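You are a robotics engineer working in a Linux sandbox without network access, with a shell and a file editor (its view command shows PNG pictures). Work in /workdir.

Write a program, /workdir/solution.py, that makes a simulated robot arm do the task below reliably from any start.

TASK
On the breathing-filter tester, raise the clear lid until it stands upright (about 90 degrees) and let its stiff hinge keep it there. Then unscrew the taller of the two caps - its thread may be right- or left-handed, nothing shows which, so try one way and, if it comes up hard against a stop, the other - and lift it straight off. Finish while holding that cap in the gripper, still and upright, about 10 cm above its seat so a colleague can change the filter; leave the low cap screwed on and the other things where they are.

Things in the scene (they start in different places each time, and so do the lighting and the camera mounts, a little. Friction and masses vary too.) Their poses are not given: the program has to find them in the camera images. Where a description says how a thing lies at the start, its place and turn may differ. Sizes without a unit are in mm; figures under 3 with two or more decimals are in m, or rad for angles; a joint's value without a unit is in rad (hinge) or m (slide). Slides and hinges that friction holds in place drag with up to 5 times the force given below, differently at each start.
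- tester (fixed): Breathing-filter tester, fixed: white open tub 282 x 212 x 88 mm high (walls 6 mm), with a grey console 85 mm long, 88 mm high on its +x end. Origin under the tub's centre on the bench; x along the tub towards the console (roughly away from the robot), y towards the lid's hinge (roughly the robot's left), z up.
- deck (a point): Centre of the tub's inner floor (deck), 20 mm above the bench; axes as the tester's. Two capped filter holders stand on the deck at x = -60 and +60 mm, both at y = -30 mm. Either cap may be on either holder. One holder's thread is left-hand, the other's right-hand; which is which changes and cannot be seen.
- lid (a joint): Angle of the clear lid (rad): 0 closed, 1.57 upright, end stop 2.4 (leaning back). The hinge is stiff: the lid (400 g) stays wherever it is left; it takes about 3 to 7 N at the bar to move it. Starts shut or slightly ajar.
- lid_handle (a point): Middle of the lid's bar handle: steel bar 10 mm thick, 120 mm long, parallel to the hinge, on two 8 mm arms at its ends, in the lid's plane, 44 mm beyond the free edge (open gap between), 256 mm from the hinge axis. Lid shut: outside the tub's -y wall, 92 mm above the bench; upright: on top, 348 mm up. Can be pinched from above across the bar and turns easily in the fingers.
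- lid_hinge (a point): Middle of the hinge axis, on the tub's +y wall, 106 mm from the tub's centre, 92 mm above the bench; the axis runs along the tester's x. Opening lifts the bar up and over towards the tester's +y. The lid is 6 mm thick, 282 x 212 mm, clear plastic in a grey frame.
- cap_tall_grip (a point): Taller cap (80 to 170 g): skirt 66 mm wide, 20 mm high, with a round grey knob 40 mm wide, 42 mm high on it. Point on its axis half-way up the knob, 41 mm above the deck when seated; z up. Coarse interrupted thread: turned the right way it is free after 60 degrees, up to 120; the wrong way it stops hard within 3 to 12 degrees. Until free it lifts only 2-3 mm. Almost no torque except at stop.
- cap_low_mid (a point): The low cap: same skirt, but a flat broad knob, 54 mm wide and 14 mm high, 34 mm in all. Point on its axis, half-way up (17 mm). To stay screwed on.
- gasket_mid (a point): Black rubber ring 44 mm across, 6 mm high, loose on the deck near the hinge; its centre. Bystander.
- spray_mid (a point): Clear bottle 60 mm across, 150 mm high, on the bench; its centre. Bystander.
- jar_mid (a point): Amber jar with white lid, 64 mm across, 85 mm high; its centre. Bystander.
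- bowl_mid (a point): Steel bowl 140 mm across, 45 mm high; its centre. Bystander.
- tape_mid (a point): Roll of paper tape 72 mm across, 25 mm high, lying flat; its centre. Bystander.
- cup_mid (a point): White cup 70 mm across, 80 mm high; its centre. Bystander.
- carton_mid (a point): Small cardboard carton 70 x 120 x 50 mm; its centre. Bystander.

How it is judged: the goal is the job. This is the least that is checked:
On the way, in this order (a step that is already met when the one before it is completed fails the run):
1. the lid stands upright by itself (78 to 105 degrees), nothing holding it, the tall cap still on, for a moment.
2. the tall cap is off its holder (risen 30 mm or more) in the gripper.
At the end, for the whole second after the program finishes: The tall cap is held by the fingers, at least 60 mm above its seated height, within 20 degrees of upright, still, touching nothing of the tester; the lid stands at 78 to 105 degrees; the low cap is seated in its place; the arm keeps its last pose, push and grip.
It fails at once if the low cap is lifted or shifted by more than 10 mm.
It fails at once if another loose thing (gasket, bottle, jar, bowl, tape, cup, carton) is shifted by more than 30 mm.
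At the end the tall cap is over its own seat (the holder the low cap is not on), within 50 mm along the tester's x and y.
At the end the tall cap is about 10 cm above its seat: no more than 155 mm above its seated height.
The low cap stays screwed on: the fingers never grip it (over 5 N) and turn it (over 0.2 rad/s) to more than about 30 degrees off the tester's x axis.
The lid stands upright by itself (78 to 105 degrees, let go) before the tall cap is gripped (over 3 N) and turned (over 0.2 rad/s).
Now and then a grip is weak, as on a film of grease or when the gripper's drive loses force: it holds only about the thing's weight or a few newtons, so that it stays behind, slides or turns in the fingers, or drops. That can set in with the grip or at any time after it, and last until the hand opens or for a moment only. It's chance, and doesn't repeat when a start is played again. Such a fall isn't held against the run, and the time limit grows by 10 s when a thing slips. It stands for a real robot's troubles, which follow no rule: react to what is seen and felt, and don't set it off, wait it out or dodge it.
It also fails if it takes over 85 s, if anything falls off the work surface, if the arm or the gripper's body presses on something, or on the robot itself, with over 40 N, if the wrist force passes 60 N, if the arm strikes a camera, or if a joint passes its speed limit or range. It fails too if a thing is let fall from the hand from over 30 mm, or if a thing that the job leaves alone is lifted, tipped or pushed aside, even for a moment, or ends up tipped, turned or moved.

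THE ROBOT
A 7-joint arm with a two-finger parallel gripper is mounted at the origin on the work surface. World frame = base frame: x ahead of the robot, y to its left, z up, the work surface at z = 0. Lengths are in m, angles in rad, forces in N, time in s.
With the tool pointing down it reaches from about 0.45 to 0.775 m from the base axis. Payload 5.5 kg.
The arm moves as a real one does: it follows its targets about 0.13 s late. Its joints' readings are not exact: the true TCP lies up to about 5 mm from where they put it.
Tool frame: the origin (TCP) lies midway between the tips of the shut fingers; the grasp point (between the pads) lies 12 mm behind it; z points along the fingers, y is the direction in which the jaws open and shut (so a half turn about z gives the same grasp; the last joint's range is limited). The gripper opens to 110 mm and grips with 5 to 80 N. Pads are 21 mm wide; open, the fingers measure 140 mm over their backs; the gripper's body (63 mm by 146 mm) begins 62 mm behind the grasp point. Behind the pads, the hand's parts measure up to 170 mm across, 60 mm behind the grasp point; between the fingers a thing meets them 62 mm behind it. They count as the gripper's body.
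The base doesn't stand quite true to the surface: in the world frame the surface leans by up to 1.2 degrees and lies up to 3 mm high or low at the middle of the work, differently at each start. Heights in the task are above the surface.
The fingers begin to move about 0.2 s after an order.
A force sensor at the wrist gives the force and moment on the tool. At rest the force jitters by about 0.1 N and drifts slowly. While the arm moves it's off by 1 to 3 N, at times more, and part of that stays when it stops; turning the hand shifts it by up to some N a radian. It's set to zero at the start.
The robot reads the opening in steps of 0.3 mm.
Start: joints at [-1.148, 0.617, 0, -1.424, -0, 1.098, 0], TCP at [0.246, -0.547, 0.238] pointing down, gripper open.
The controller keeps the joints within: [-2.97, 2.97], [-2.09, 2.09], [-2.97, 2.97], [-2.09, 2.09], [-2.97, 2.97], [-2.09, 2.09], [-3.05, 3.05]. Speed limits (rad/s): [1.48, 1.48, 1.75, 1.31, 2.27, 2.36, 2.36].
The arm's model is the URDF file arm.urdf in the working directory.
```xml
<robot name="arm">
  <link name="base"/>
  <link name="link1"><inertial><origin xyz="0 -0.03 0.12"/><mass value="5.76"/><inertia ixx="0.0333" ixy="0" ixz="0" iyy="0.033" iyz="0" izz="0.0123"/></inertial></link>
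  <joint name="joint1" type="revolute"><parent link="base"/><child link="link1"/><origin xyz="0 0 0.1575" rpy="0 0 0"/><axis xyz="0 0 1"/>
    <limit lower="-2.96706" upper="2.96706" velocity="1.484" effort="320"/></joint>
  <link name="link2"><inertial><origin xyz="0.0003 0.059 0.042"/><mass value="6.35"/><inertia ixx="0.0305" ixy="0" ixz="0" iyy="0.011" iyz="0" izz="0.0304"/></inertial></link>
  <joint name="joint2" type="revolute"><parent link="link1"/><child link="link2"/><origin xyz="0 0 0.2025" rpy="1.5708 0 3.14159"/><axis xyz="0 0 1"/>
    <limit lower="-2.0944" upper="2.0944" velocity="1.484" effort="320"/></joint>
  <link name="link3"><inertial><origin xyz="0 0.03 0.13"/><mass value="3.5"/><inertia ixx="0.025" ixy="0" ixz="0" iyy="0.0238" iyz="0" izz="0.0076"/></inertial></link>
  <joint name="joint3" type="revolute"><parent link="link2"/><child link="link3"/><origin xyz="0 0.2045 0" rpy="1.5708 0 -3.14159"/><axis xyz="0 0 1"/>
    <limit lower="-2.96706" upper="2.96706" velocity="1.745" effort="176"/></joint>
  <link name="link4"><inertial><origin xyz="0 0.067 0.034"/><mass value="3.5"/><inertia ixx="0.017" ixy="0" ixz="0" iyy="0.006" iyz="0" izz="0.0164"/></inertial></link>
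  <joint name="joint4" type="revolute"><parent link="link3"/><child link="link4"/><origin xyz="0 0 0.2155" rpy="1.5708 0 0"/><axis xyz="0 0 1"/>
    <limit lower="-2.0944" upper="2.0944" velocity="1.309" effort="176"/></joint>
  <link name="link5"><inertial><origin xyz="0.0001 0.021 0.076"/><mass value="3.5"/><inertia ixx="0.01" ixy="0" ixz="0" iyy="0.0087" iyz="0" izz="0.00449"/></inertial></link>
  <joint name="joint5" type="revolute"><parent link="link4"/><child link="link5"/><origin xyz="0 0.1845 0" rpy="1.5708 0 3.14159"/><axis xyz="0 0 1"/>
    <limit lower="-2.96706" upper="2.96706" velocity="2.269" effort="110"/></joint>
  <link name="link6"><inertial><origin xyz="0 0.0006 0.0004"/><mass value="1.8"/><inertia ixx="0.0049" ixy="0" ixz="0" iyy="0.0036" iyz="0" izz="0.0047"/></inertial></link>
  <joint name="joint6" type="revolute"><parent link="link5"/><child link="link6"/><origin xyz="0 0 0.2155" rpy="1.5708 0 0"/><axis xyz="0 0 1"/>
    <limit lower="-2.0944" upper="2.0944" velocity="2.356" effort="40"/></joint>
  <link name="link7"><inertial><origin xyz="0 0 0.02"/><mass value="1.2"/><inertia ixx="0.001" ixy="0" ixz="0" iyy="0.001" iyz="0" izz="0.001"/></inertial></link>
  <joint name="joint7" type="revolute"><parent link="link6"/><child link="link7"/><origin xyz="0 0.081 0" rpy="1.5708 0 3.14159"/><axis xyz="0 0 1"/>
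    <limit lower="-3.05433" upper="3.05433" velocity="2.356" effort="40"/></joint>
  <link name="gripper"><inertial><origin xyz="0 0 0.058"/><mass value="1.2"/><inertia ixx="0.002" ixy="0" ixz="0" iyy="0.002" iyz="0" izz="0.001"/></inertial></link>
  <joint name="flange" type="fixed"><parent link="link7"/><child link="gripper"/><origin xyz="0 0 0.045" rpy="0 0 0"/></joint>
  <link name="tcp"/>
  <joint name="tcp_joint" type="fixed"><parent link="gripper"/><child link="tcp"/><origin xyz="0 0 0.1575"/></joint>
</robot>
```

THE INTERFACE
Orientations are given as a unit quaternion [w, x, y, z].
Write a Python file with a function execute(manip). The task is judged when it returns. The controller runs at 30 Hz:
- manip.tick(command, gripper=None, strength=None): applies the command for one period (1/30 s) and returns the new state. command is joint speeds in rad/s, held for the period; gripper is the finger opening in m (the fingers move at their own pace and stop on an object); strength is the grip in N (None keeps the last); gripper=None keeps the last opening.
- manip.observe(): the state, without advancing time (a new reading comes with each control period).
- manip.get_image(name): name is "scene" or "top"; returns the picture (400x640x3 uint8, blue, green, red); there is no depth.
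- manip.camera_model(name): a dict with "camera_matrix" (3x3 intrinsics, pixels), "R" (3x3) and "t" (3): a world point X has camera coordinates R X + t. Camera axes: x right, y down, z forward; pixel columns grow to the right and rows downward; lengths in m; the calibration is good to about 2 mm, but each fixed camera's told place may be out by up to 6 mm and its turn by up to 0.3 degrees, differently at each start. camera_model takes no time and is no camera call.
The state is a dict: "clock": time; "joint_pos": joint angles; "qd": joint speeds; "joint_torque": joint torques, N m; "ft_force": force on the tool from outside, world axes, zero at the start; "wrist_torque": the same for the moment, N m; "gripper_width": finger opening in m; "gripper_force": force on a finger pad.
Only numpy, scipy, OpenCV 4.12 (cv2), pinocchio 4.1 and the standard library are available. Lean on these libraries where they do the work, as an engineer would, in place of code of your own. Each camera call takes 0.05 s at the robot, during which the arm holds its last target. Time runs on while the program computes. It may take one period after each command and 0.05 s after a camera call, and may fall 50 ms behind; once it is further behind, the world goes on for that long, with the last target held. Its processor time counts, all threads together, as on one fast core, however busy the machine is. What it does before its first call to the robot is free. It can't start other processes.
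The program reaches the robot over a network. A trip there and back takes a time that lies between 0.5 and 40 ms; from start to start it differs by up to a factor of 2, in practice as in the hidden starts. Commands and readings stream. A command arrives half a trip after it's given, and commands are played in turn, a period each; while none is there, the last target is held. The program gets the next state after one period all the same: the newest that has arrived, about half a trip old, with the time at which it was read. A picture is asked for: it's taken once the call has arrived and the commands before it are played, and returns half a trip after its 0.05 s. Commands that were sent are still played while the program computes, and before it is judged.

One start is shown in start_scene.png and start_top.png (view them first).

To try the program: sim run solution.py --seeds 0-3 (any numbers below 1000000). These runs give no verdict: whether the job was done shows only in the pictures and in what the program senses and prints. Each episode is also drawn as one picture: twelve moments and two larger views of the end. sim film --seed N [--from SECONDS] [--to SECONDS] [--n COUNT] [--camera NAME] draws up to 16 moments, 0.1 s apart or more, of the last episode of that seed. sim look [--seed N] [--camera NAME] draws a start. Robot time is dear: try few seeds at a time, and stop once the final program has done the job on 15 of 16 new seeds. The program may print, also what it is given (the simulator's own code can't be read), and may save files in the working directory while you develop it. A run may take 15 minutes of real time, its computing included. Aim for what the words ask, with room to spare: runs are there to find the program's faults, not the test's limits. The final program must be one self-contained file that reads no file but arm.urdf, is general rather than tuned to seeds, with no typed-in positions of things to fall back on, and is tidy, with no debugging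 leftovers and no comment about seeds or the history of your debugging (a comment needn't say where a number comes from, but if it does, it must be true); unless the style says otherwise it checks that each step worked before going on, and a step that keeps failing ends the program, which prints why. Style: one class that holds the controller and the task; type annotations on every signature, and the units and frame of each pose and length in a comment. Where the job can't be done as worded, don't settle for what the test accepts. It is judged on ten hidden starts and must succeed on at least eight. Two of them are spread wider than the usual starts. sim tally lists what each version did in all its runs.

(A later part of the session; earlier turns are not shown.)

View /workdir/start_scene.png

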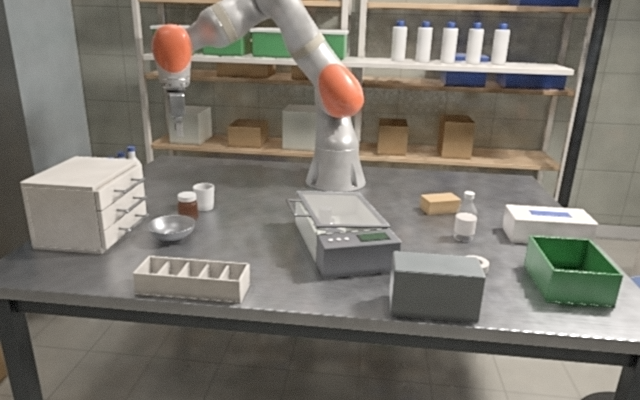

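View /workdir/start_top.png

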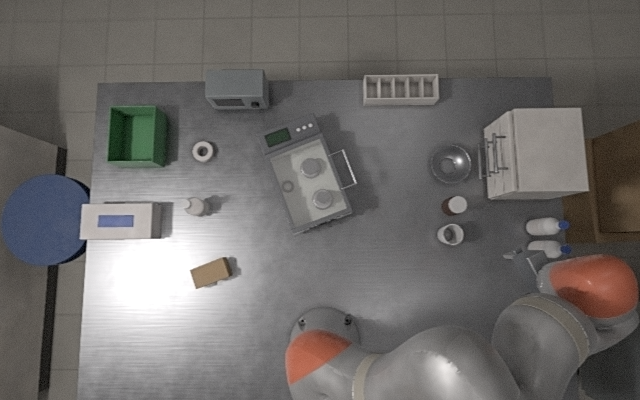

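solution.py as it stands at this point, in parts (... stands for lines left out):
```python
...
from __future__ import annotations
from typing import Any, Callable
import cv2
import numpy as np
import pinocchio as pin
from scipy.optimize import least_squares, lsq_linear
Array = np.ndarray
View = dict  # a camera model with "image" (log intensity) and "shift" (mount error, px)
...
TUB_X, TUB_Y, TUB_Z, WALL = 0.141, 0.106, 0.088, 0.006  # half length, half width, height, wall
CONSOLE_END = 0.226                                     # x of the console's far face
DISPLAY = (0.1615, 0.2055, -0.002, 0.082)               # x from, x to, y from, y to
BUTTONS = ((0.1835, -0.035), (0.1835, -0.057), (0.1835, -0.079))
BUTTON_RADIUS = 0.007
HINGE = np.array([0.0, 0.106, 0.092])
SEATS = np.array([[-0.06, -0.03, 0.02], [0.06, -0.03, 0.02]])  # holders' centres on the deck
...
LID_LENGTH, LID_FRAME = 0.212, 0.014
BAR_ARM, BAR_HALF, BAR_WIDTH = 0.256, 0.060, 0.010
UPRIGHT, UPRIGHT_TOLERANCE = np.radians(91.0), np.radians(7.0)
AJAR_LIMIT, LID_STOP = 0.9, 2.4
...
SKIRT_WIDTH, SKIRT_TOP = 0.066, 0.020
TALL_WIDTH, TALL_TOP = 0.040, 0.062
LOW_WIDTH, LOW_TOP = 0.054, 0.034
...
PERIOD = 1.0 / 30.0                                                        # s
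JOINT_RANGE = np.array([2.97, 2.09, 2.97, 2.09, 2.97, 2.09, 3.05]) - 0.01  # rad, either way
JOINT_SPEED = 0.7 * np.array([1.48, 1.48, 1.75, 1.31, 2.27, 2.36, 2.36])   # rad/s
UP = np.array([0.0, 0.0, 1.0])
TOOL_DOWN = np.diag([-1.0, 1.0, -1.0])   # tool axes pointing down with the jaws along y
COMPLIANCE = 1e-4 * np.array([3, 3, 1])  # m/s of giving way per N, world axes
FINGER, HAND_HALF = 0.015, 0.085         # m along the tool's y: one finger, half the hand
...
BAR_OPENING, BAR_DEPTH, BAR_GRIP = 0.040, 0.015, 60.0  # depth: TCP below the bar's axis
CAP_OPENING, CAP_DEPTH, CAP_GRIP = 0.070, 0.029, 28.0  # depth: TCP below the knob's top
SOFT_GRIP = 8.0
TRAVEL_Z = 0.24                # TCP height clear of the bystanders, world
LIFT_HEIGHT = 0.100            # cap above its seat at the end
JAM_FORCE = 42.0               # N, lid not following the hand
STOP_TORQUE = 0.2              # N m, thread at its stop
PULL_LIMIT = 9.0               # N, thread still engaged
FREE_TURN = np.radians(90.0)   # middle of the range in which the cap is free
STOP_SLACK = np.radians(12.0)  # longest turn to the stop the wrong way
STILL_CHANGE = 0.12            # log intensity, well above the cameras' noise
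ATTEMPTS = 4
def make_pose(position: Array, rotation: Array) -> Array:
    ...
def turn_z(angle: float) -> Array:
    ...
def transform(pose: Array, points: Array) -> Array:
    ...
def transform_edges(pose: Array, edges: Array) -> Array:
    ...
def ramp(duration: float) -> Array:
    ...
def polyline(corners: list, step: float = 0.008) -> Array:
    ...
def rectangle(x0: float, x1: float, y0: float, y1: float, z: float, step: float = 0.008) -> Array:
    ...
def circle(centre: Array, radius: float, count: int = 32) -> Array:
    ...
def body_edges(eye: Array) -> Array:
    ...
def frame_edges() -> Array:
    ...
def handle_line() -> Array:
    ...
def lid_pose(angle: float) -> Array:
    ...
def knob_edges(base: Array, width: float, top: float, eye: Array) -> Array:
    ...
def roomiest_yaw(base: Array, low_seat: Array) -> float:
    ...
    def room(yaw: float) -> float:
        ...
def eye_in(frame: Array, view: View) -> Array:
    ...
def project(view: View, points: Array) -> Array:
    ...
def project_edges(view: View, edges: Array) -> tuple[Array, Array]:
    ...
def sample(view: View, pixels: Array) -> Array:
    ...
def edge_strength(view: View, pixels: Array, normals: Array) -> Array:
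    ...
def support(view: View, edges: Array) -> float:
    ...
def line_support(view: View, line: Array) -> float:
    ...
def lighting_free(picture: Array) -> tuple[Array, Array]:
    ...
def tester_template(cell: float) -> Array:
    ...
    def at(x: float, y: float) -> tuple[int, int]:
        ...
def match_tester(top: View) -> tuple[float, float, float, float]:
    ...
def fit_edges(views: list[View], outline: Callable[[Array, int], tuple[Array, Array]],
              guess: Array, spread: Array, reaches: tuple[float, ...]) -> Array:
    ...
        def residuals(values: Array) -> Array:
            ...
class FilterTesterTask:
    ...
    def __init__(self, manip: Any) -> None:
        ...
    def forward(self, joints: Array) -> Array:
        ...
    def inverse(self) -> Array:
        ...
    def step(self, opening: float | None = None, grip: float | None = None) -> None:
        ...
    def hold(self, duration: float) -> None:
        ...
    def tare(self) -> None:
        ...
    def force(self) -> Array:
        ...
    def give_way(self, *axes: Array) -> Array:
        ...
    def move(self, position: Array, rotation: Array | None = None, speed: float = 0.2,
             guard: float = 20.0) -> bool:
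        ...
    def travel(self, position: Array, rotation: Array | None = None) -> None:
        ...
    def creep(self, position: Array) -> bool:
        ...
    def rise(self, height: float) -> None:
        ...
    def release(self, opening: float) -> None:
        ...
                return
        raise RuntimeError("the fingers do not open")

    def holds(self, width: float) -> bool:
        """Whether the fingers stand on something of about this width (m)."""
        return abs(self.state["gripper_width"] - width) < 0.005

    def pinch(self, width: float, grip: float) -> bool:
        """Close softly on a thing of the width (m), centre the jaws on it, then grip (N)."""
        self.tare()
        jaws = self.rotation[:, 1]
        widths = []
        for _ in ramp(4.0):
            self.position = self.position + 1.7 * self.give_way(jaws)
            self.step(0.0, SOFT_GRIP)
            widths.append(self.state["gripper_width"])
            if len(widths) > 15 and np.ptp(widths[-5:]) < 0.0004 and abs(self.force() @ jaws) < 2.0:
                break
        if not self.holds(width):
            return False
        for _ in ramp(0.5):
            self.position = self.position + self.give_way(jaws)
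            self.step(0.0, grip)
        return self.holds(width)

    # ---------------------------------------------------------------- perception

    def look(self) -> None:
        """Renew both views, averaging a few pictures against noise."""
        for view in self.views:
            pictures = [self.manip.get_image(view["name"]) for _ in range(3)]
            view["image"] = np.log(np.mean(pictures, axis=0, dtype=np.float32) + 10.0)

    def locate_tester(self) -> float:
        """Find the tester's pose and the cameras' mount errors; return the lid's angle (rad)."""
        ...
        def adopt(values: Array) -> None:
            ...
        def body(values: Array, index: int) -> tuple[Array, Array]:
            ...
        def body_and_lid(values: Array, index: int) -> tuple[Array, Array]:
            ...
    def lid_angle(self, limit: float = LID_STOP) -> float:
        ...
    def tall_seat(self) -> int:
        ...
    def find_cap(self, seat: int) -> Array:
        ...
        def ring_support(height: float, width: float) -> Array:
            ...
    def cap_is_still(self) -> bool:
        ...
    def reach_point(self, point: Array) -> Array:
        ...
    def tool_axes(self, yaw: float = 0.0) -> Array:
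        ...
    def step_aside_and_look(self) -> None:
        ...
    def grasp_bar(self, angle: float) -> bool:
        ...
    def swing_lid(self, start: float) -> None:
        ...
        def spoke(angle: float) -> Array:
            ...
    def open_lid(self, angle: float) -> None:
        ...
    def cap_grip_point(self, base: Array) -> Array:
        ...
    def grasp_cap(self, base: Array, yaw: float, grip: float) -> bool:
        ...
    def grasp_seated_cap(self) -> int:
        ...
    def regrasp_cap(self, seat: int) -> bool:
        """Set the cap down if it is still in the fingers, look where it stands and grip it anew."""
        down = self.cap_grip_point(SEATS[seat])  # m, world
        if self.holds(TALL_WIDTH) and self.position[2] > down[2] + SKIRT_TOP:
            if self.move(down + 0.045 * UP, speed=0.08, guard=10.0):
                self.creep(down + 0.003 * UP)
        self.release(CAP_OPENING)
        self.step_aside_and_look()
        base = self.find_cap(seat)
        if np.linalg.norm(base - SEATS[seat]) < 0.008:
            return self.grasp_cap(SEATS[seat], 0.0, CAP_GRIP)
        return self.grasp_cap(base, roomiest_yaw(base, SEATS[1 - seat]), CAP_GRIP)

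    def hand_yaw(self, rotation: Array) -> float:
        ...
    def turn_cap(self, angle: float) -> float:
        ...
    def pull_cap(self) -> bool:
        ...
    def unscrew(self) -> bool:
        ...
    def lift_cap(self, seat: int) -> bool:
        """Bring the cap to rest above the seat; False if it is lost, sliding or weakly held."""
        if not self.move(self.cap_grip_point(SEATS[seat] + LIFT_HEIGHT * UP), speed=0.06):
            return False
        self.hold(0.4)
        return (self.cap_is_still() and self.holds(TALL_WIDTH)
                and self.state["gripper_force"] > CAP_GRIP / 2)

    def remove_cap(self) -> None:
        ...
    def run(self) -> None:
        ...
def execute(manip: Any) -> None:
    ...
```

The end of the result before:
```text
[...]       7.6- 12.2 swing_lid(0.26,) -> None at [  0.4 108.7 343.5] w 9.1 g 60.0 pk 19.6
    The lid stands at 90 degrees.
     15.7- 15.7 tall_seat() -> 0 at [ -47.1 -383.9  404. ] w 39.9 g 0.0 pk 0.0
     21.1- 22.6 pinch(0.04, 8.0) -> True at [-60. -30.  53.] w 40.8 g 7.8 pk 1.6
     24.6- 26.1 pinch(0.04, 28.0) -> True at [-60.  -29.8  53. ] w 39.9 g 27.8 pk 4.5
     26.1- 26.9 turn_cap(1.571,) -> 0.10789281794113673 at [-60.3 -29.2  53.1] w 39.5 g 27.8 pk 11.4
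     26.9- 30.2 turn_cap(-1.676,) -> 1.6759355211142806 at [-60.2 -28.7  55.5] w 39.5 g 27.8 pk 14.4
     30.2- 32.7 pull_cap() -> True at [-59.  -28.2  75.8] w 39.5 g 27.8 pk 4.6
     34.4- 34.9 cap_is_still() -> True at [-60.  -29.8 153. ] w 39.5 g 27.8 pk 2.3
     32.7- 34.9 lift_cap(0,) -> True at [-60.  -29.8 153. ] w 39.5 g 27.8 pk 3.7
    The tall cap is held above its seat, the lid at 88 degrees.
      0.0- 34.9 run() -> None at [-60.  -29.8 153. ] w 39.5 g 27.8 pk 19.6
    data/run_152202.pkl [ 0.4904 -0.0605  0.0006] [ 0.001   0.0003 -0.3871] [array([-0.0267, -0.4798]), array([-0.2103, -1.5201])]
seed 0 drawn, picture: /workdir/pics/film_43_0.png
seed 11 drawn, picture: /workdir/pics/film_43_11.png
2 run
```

```bash
cd /workdir; python3 - <<'E'
s=open('solution.py').read()
def rep(a,b,n=1):
    global s
    assert s.count(a)==n,a
    s=s.replace(a,b)
rep('''    def pinch(self, width: float, grip: float) -> bool:
        """Close softly''','''    def is_firm(self, grip: float) -> bool:
        """Whether the pads feel a fair share of the ordered grip (N)."""
        return self.state["gripper_force"] > grip / 2

    def close_on(self, width: float, grip: float) -> bool:
        """Close softly''')
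rep('''        return self.holds(width)

''','''        return self.holds(width)

    def pinch(self, width: float, grip: float) -> bool:
        """Grip (N) a thing of the width (m), a second time if the first grip feels weak."""
        opening = self.state["gripper_width"]  # m
        if self.close_on(width, grip) and not self.is_firm(grip):
            print("The grip feels weak; gripping again.")
            self.release(opening)
            self.close_on(width, grip)
        return self.holds(width)

''')
rep('''        if self.holds(TALL_WIDTH) and self.position[2] > down[2] + SKIRT_TOP:
            if self.move(down + 0.045 * UP, speed=0.08, guard=10.0):
''','''        height = self.position[2] - down[2]      # m
        if self.holds(TALL_WIDTH) and height > 0.005:
            if height < 0.045 or self.move(down + 0.045 * UP, speed=0.08, guard=10.0):
''')
rep('''        if not self.move(self.cap_grip_point(SEATS[seat] + LIFT_HEIGHT * UP), speed=0.06):
''','''        goal = self.cap_grip_point(SEATS[seat] + LIFT_HEIGHT * UP)  # m, world
        if not (self.is_firm(CAP_GRIP) and self.move(goal, speed=0.06)):
''')
rep('''        return (self.cap_is_still() and self.holds(TALL_WIDTH)
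                and self.state["gripper_force"] > CAP_GRIP / 2)''','''        return self.cap_is_still() and self.holds(TALL_WIDTH) and self.is_firm(CAP_GRIP)''')
open('solution.py','w').write(s)
E
awk 'length>100' solution.py; sim run solution.py --seeds 100-103; sim run solution.py --seeds 104-107
```

```text
seed 100: ran (37.57 s, 0.38 s of it while the program computed)
  peaks (forces smoothed over 0.04 s; joint_speed as a share of its limit): {'wrist_N': 18.78, 'joint_speed': 0.7}
  printed:
    The lid stands at 87 degrees.
    The tall cap is held above its seat, the lid at 87 degrees.
seed 101: ran (37.38 s, 0.42 s of it while the program computed)
  peaks (forces smoothed over 0.04 s; joint_speed as a share of its limit): {'wrist_N': 16.78, 'joint_speed': 0.7}
  printed:
    The lid stands at 90 degrees.
    The tall cap is held above its seat, the lid at 88 degrees.
seed 102: ran (36.91 s, 0.42 s of it while the program computed)
  peaks (forces smoothed over 0.04 s; joint_speed as a share of its limit): {'wrist_N': 21.14, 'joint_speed': 0.7}
  printed:
    The lid stands at 91 degrees.
    The tall cap is held above its seat, the lid at 91 degrees.
seed 103: ran (37.43 s, 0.38 s of it while the program computed)
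  peaks (forces smoothed over 0.04 s; joint_speed as a share of its limit): {'wrist_N': 15.77, 'joint_speed': 0.7}
  printed:
    The lid stands at 91 degrees.
    The tall cap is held above its seat, the lid at 91 degrees.
seed 100 drawn, picture: /workdir/pics/film_47_100.png
seed 101 drawn, picture: /workdir/pics/film_47_101.png
seed 102 drawn, picture: /workdir/pics/film_47_102.png
seed 103 drawn, picture: /workdir/pics/film_47_103.png
4 run
seed 104: ran (37.15 s, 0.69 s of it while the program computed)
  peaks (forces smoothed over 0.04 s; joint_speed as a share of its limit): {'wrist_N': 19.09, 'joint_speed': 0.7}
  printed:
    The lid stands at 91 degrees.
    The tall cap is held above its seat, the lid at 91 degrees.
seed 105: ran (47.38 s, 0.55 s of it while the program computed)
  peaks (forces smoothed over 0.04 s; joint_speed as a share of its limit): {'wrist_N': 32.96, 'joint_speed': 0.68}
  printed:
    The bar slipped or the lid jammed.
    The lid stands at 41 degrees.
    The lid stands at 89 degrees.
    The tall cap is held above its seat, the lid at 89 degrees.
seed 106: ran (38.83 s, 0.41 s of it while the program computed)
  peaks (forces smoothed over 0.04 s; joint_speed as a share of its limit): {'wrist_N': 16.02, 'joint_speed': 0.65}
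  printed:
    The lid stands at 91 degrees.
    The tall cap is held above its seat, the lid at 91 degrees.
seed 107: ran (39.32 s, 0.56 s of it while the program computed)
  peaks (forces smoothed over 0.04 s; joint_speed as a share of its limit): {'wrist_N': 19.8, 'joint_speed': 0.7}
  printed:
    The lid stands at 91 degrees.
    The tall cap is held above its seat, the lid at 91 degrees.
seed 104 drawn, picture: /workdir/pics/film_51_104.png
seed 105 drawn, picture: /workdir/pics/film_51_105.png
seed 106 drawn, picture: /workdir/pics/film_51_106.png
seed 107 drawn, picture: /workdir/pics/film_51_107.png
4 run
```

```bash
cd /workdir; sim run solution.py --seeds 108-111; sim run solution.py --seeds 112-115; python3 - <<'E'
import cv2,glob,numpy as np
L=[]
for s in range(100,116):
    im=cv2.imread(glob.glob(f'pics/film_*_{s}.png')[0])[675:,600:][100:340,120:480]
    im=cv2.resize(im,None,fx=1.35,fy=1.35,interpolation=cv2.INTER_CUBIC);cv2.putText(im,str(s),(5,20),0,.7,(0,255,255),2);L.append(im)
cv2.imwrite('pics/ends.png',np.vstack([np.hstack(L[i:i+4]) for i in range(0,16,4)]))
E
sim film --seed 105 --from 7 --to 13 --n 9 --camera scene; sim tally
```

View /workdir/pics/ends.png

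```text
seed 108: ran (37.57 s, 0.25 s of it while the program computed)
  peaks (forces smoothed over 0.04 s; joint_speed as a share of its limit): {'wrist_N': 16.11, 'joint_speed': 0.7}
  printed:
    The lid stands at 88 degrees.
    The tall cap is held above its seat, the lid at 88 degrees.
seed 109: ran (37.25 s, 0.43 s of it while the program computed)
  peaks (forces smoothed over 0.04 s; joint_speed as a share of its limit): {'wrist_N': 16.06, 'joint_speed': 0.7}
  printed:
    The lid stands at 91 degrees.
    The tall cap is held above its seat, the lid at 89 degrees.
seed 110: ran (40.75 s, 0.37 s of it while the program computed)
  peaks (forces smoothed over 0.04 s; joint_speed as a share of its limit): {'wrist_N': 21.19, 'joint_speed': 0.67}
  printed:
    The lid stands at 93 degrees.
    The tall cap is held above its seat, the lid at 93 degrees.
seed 111: ran (36.21 s, 0.42 s of it while the program computed)
  peaks (forces smoothed over 0.04 s; joint_speed as a share of its limit): {'wrist_N': 16.15, 'joint_speed': 0.7}
  printed:
    The lid stands at 89 degrees.
    The tall cap is held above its seat, the lid at 88 degrees.
seed 108 drawn, picture: /workdir/pics/film_55_108.png
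seed 109 drawn, picture: /workdir/pics/film_55_109.png
seed 110 drawn, picture: /workdir/pics/film_55_110.png
seed 111 drawn, picture: /workdir/pics/film_55_111.png
4 run
seed 112: ran (53.05 s, 0.42 s of it while the program computed)
  peaks (forces smoothed over 0.04 s; joint_speed as a share of its limit): {'wrist_N': 16.18, 'joint_speed': 0.45}
  printed:
    The lid stands at 79 degrees.
    The fingers missed the bar.
    The lid stands at 79 degrees.
    The fingers missed the bar.
    The lid stands at 79 degrees.
    The fingers missed the bar.
    The lid stands at 79 degrees.
    Stopped: the lid could not be left upright.
seed 113: ran (36.36 s, 0.44 s of it while the program computed)
  peaks (forces smoothed over 0.04 s; joint_speed as a share of its limit): {'wrist_N': 15.92, 'joint_speed': 0.7}
  printed:
    The lid stands at 92 degrees.
    The tall cap is held above its seat, the lid at 92 degrees.
seed 114: ran (35.9 s, 0.38 s of it while the program computed)
  peaks (forces smoothed over 0.04 s; joint_speed as a share of its limit): {'wrist_N': 16.12, 'joint_speed': 0.7}
  printed:
    The lid stands at 91 degrees.
    The tall cap is held above its seat, the lid at 91 degrees.
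seed 115: ran (36.63 s, 0.4 s of it while the program computed)
  peaks (forces smoothed over 0.04 s; joint_speed as a share of its limit): {'wrist_N': 16.16, 'joint_speed': 0.7}
  printed:
    The lid stands at 89 degrees.
    The tall cap is held above its seat, the lid at 89 degrees.
seed 112 drawn, picture: /workdir/pics/film_59_112.png
seed 113 drawn, picture: /workdir/pics/film_59_113.png
seed 114 drawn, picture: /workdir/pics/film_59_114.png
seed 115 drawn, picture: /workdir/pics/film_59_115.png
4 run
picture: /workdir/pics/part_1_105.png
version 1, dev/cap.py: 8 runs, on seeds 0-7; peak wrist force 0 N, highest fall 0 mm, largest shift of a thing to be left alone 0 mm
version 2, dev/logged.py: 1 runs, on seeds 0; peak wrist force 21 N, highest fall 0 mm, largest shift of a thing to be left alone 0 mm
version 3, dev/logged.py: 4 runs, on seeds 0-3; peak wrist force 21 N, highest fall 80 mm, largest shift of a thing to be left alone 0 mm
version 4, dev/cap.py: 20 runs, on seeds 8-27; peak wrist force 0 N, highest fall 0 mm, largest shift of a thing to be left alone 0 mm
version 5, dev/logged.py: 4 runs, on seeds 7,11-12,21; peak wrist force 48 N, highest fall 0 mm, largest shift of a thing to be left alone 0 mm
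version 6, dev/logged.py: 4 runs, on seeds 4-6,8; peak wrist force 21 N, highest fall 80 mm, largest shift of a thing to be left alone 0 mm
version 7, dev/logged.py: 2 runs, on seeds 0,11; peak wrist force 19 N, highest fall 0 mm, largest shift of a thing to be left alone 0 mm
version 8, solution.py as it stands: 16 runs, on seeds 100-115; peak wrist force 33 N, highest fall 0 mm, largest shift of a thing to be left alone 0 mm
```

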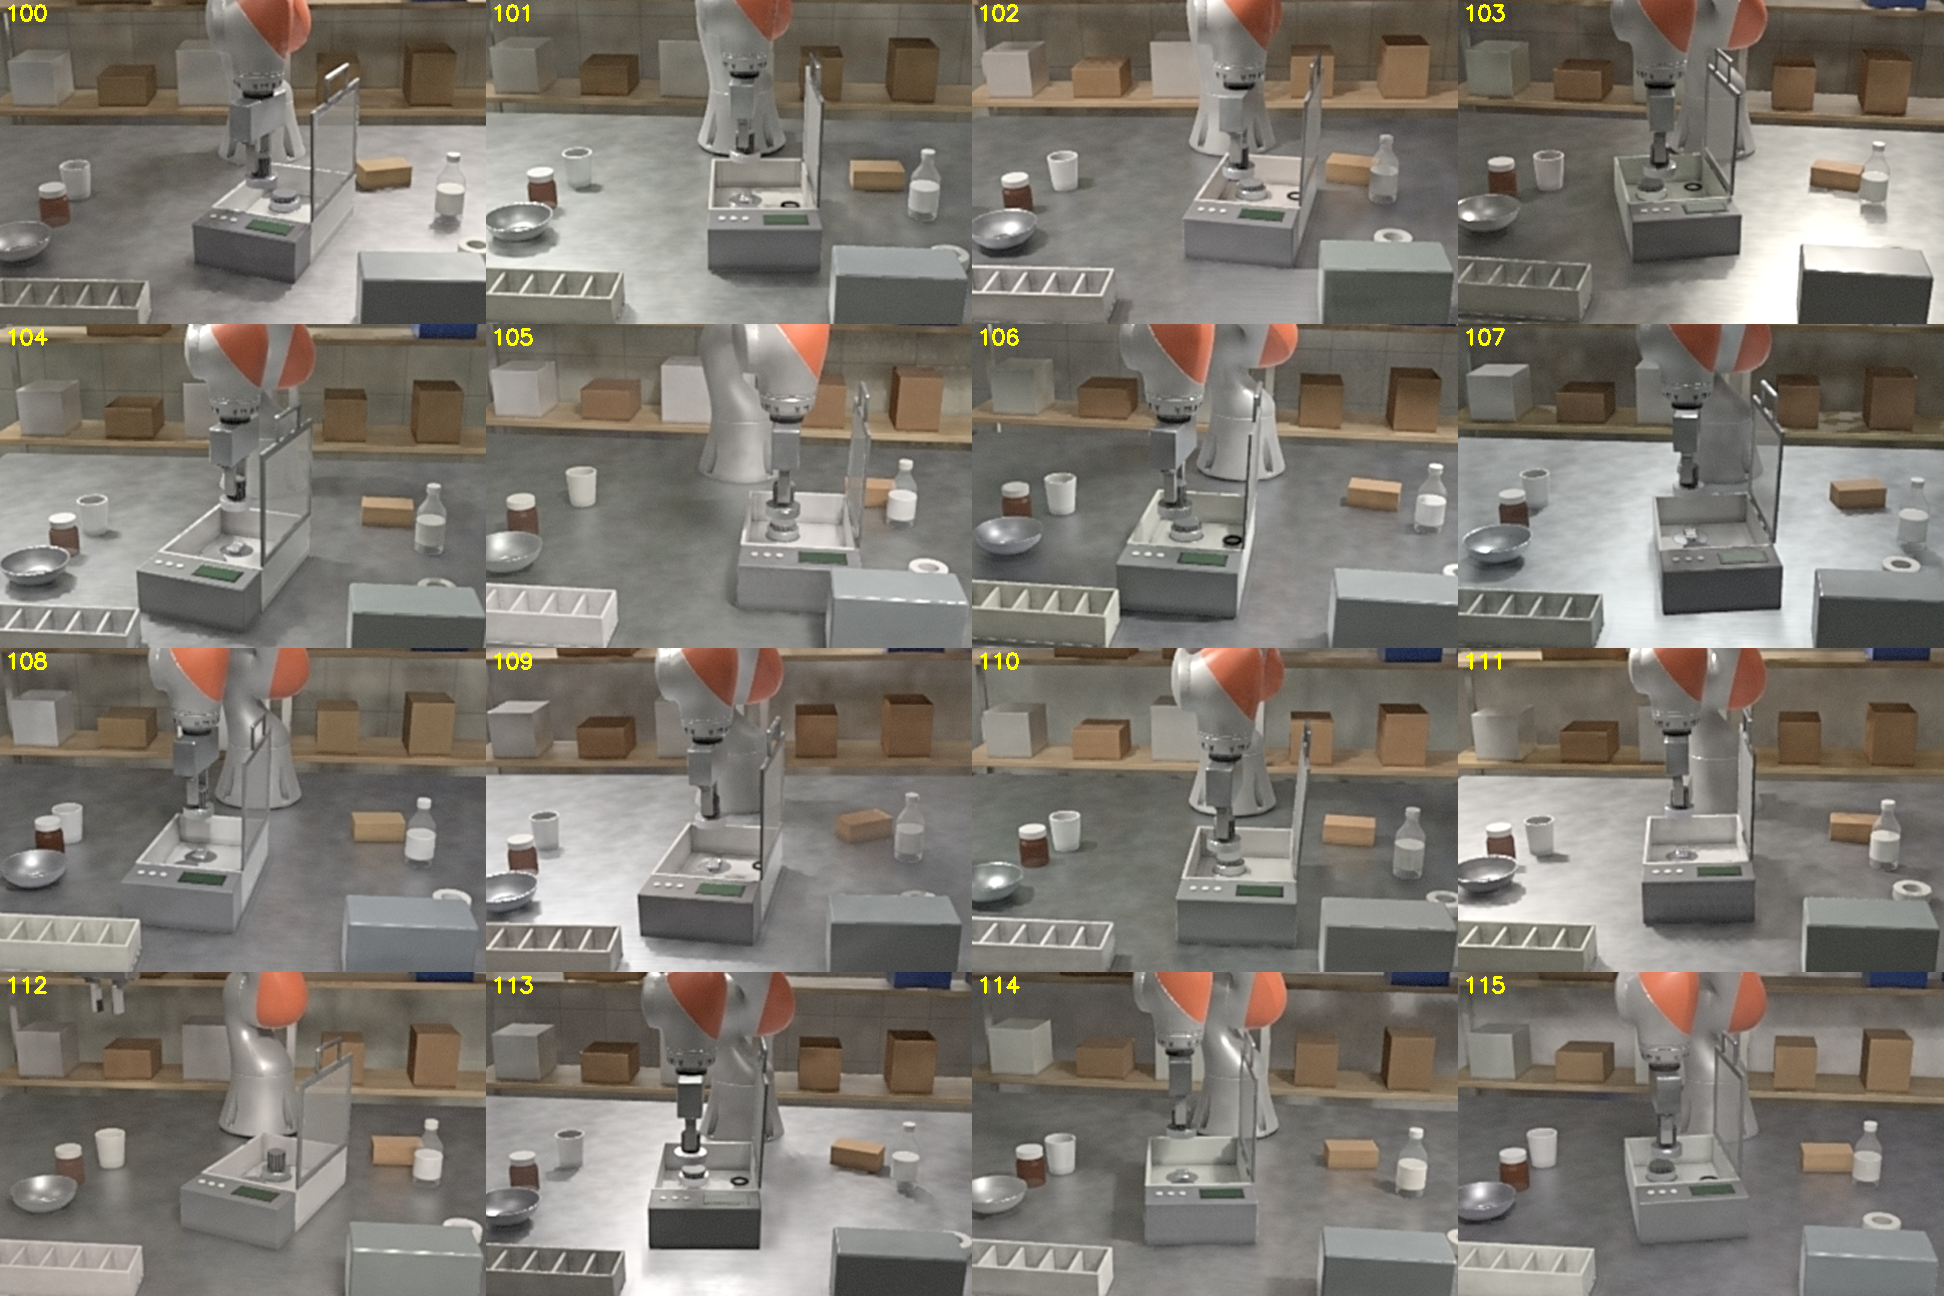

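View /workdir/pics/film_59_112.png

View /workdir/pics/part_1_105.png

```bash
cd /workdir; grep -n -i -E "seed|dbg|debug|pickle|open\(|imwrite" solution.py; python3 - <<'E'
import ast
t=ast.parse(open('solution.py').read())
print([n.name for n in ast.walk(t) if isinstance(n,ast.ClassDef)],[n.name for n in ast.walk(t) if isinstance(n,ast.FunctionDef) and (n.returns is None or not ast.get_docstring(n) or any(a.annotation is None and a.arg!='self' for a in n.args.args))])
E
```

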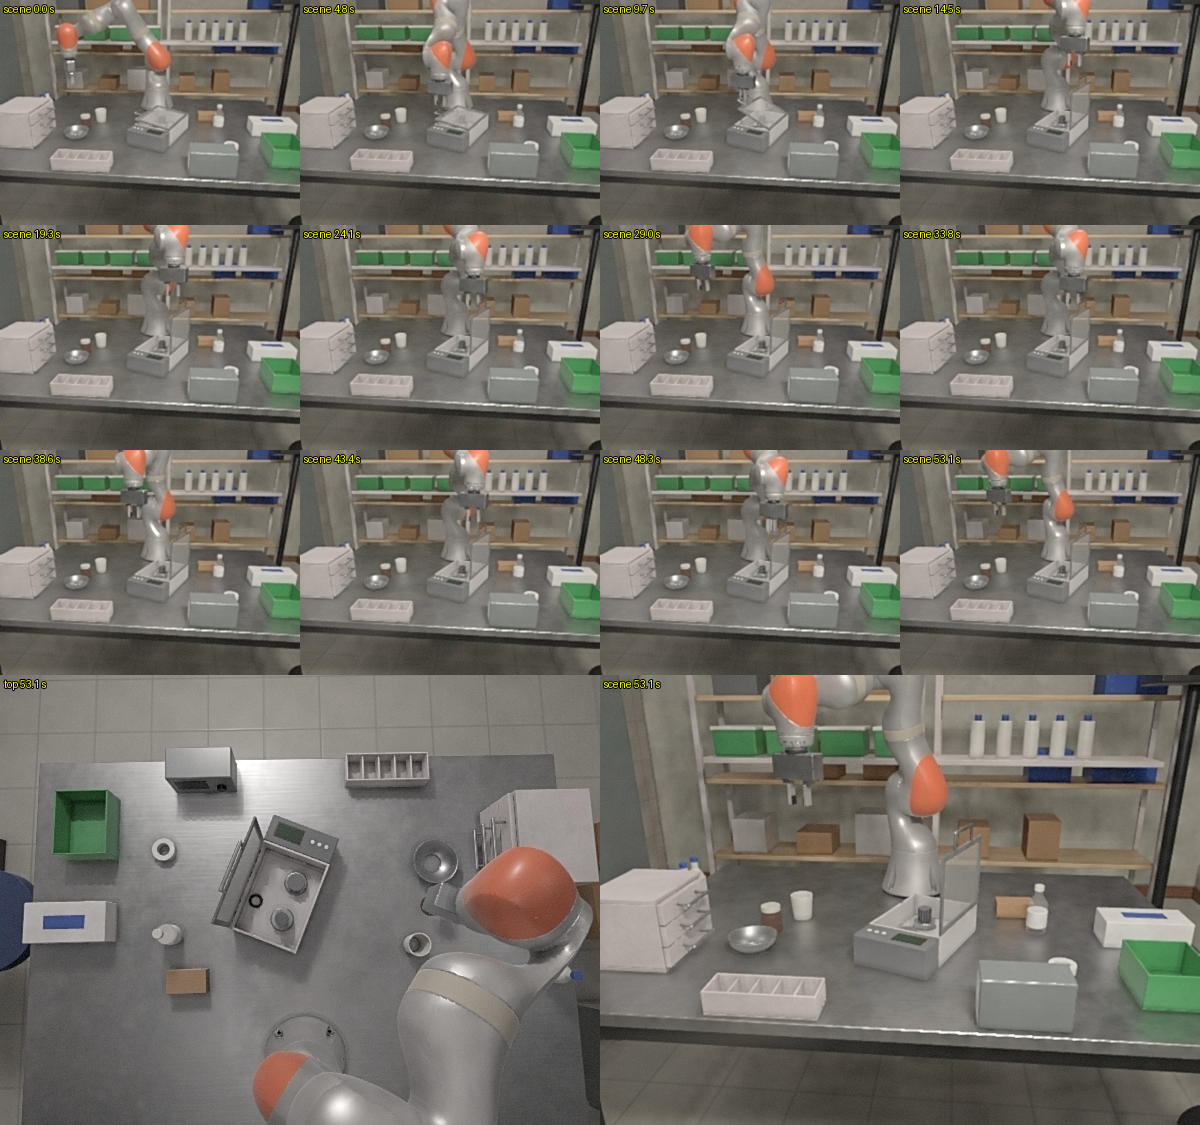

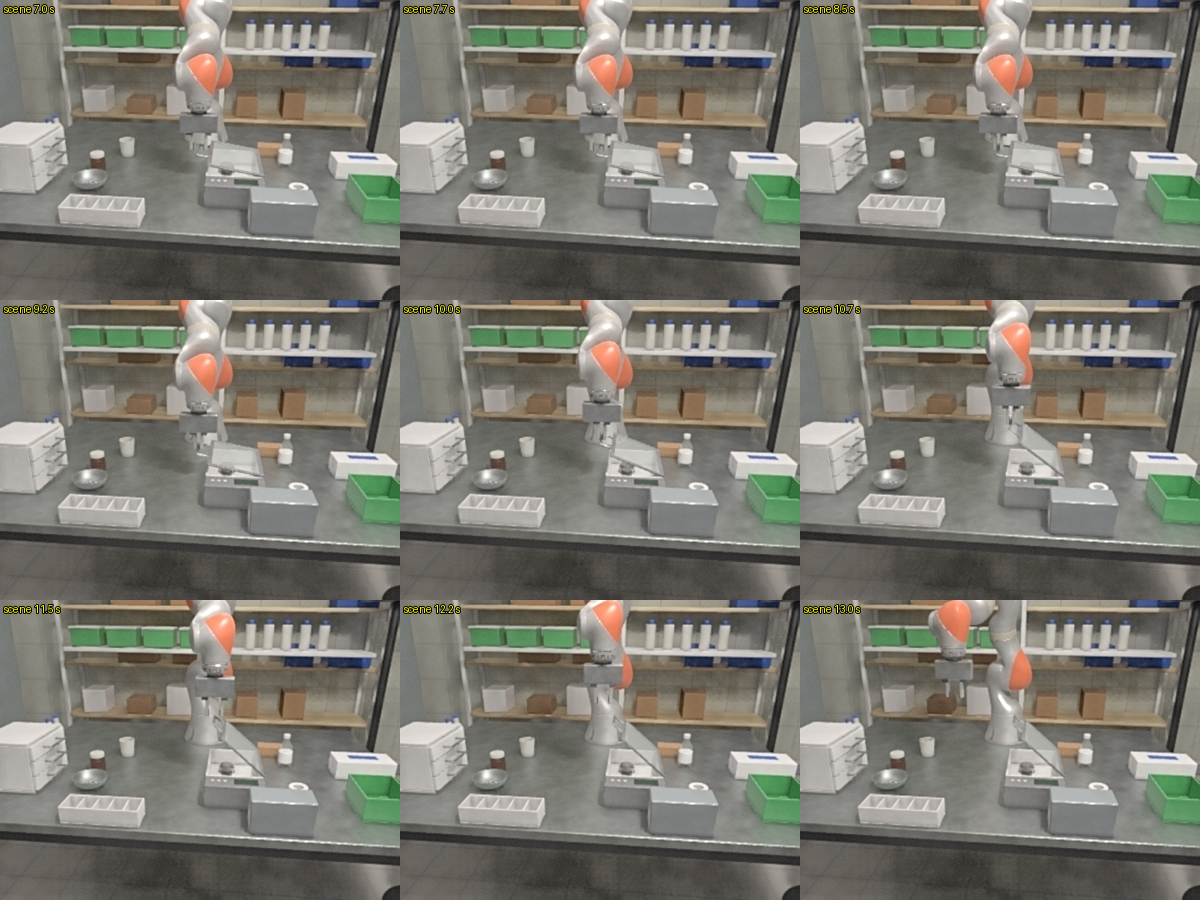

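```text
['FilterTesterTask'] ['__init__']
```

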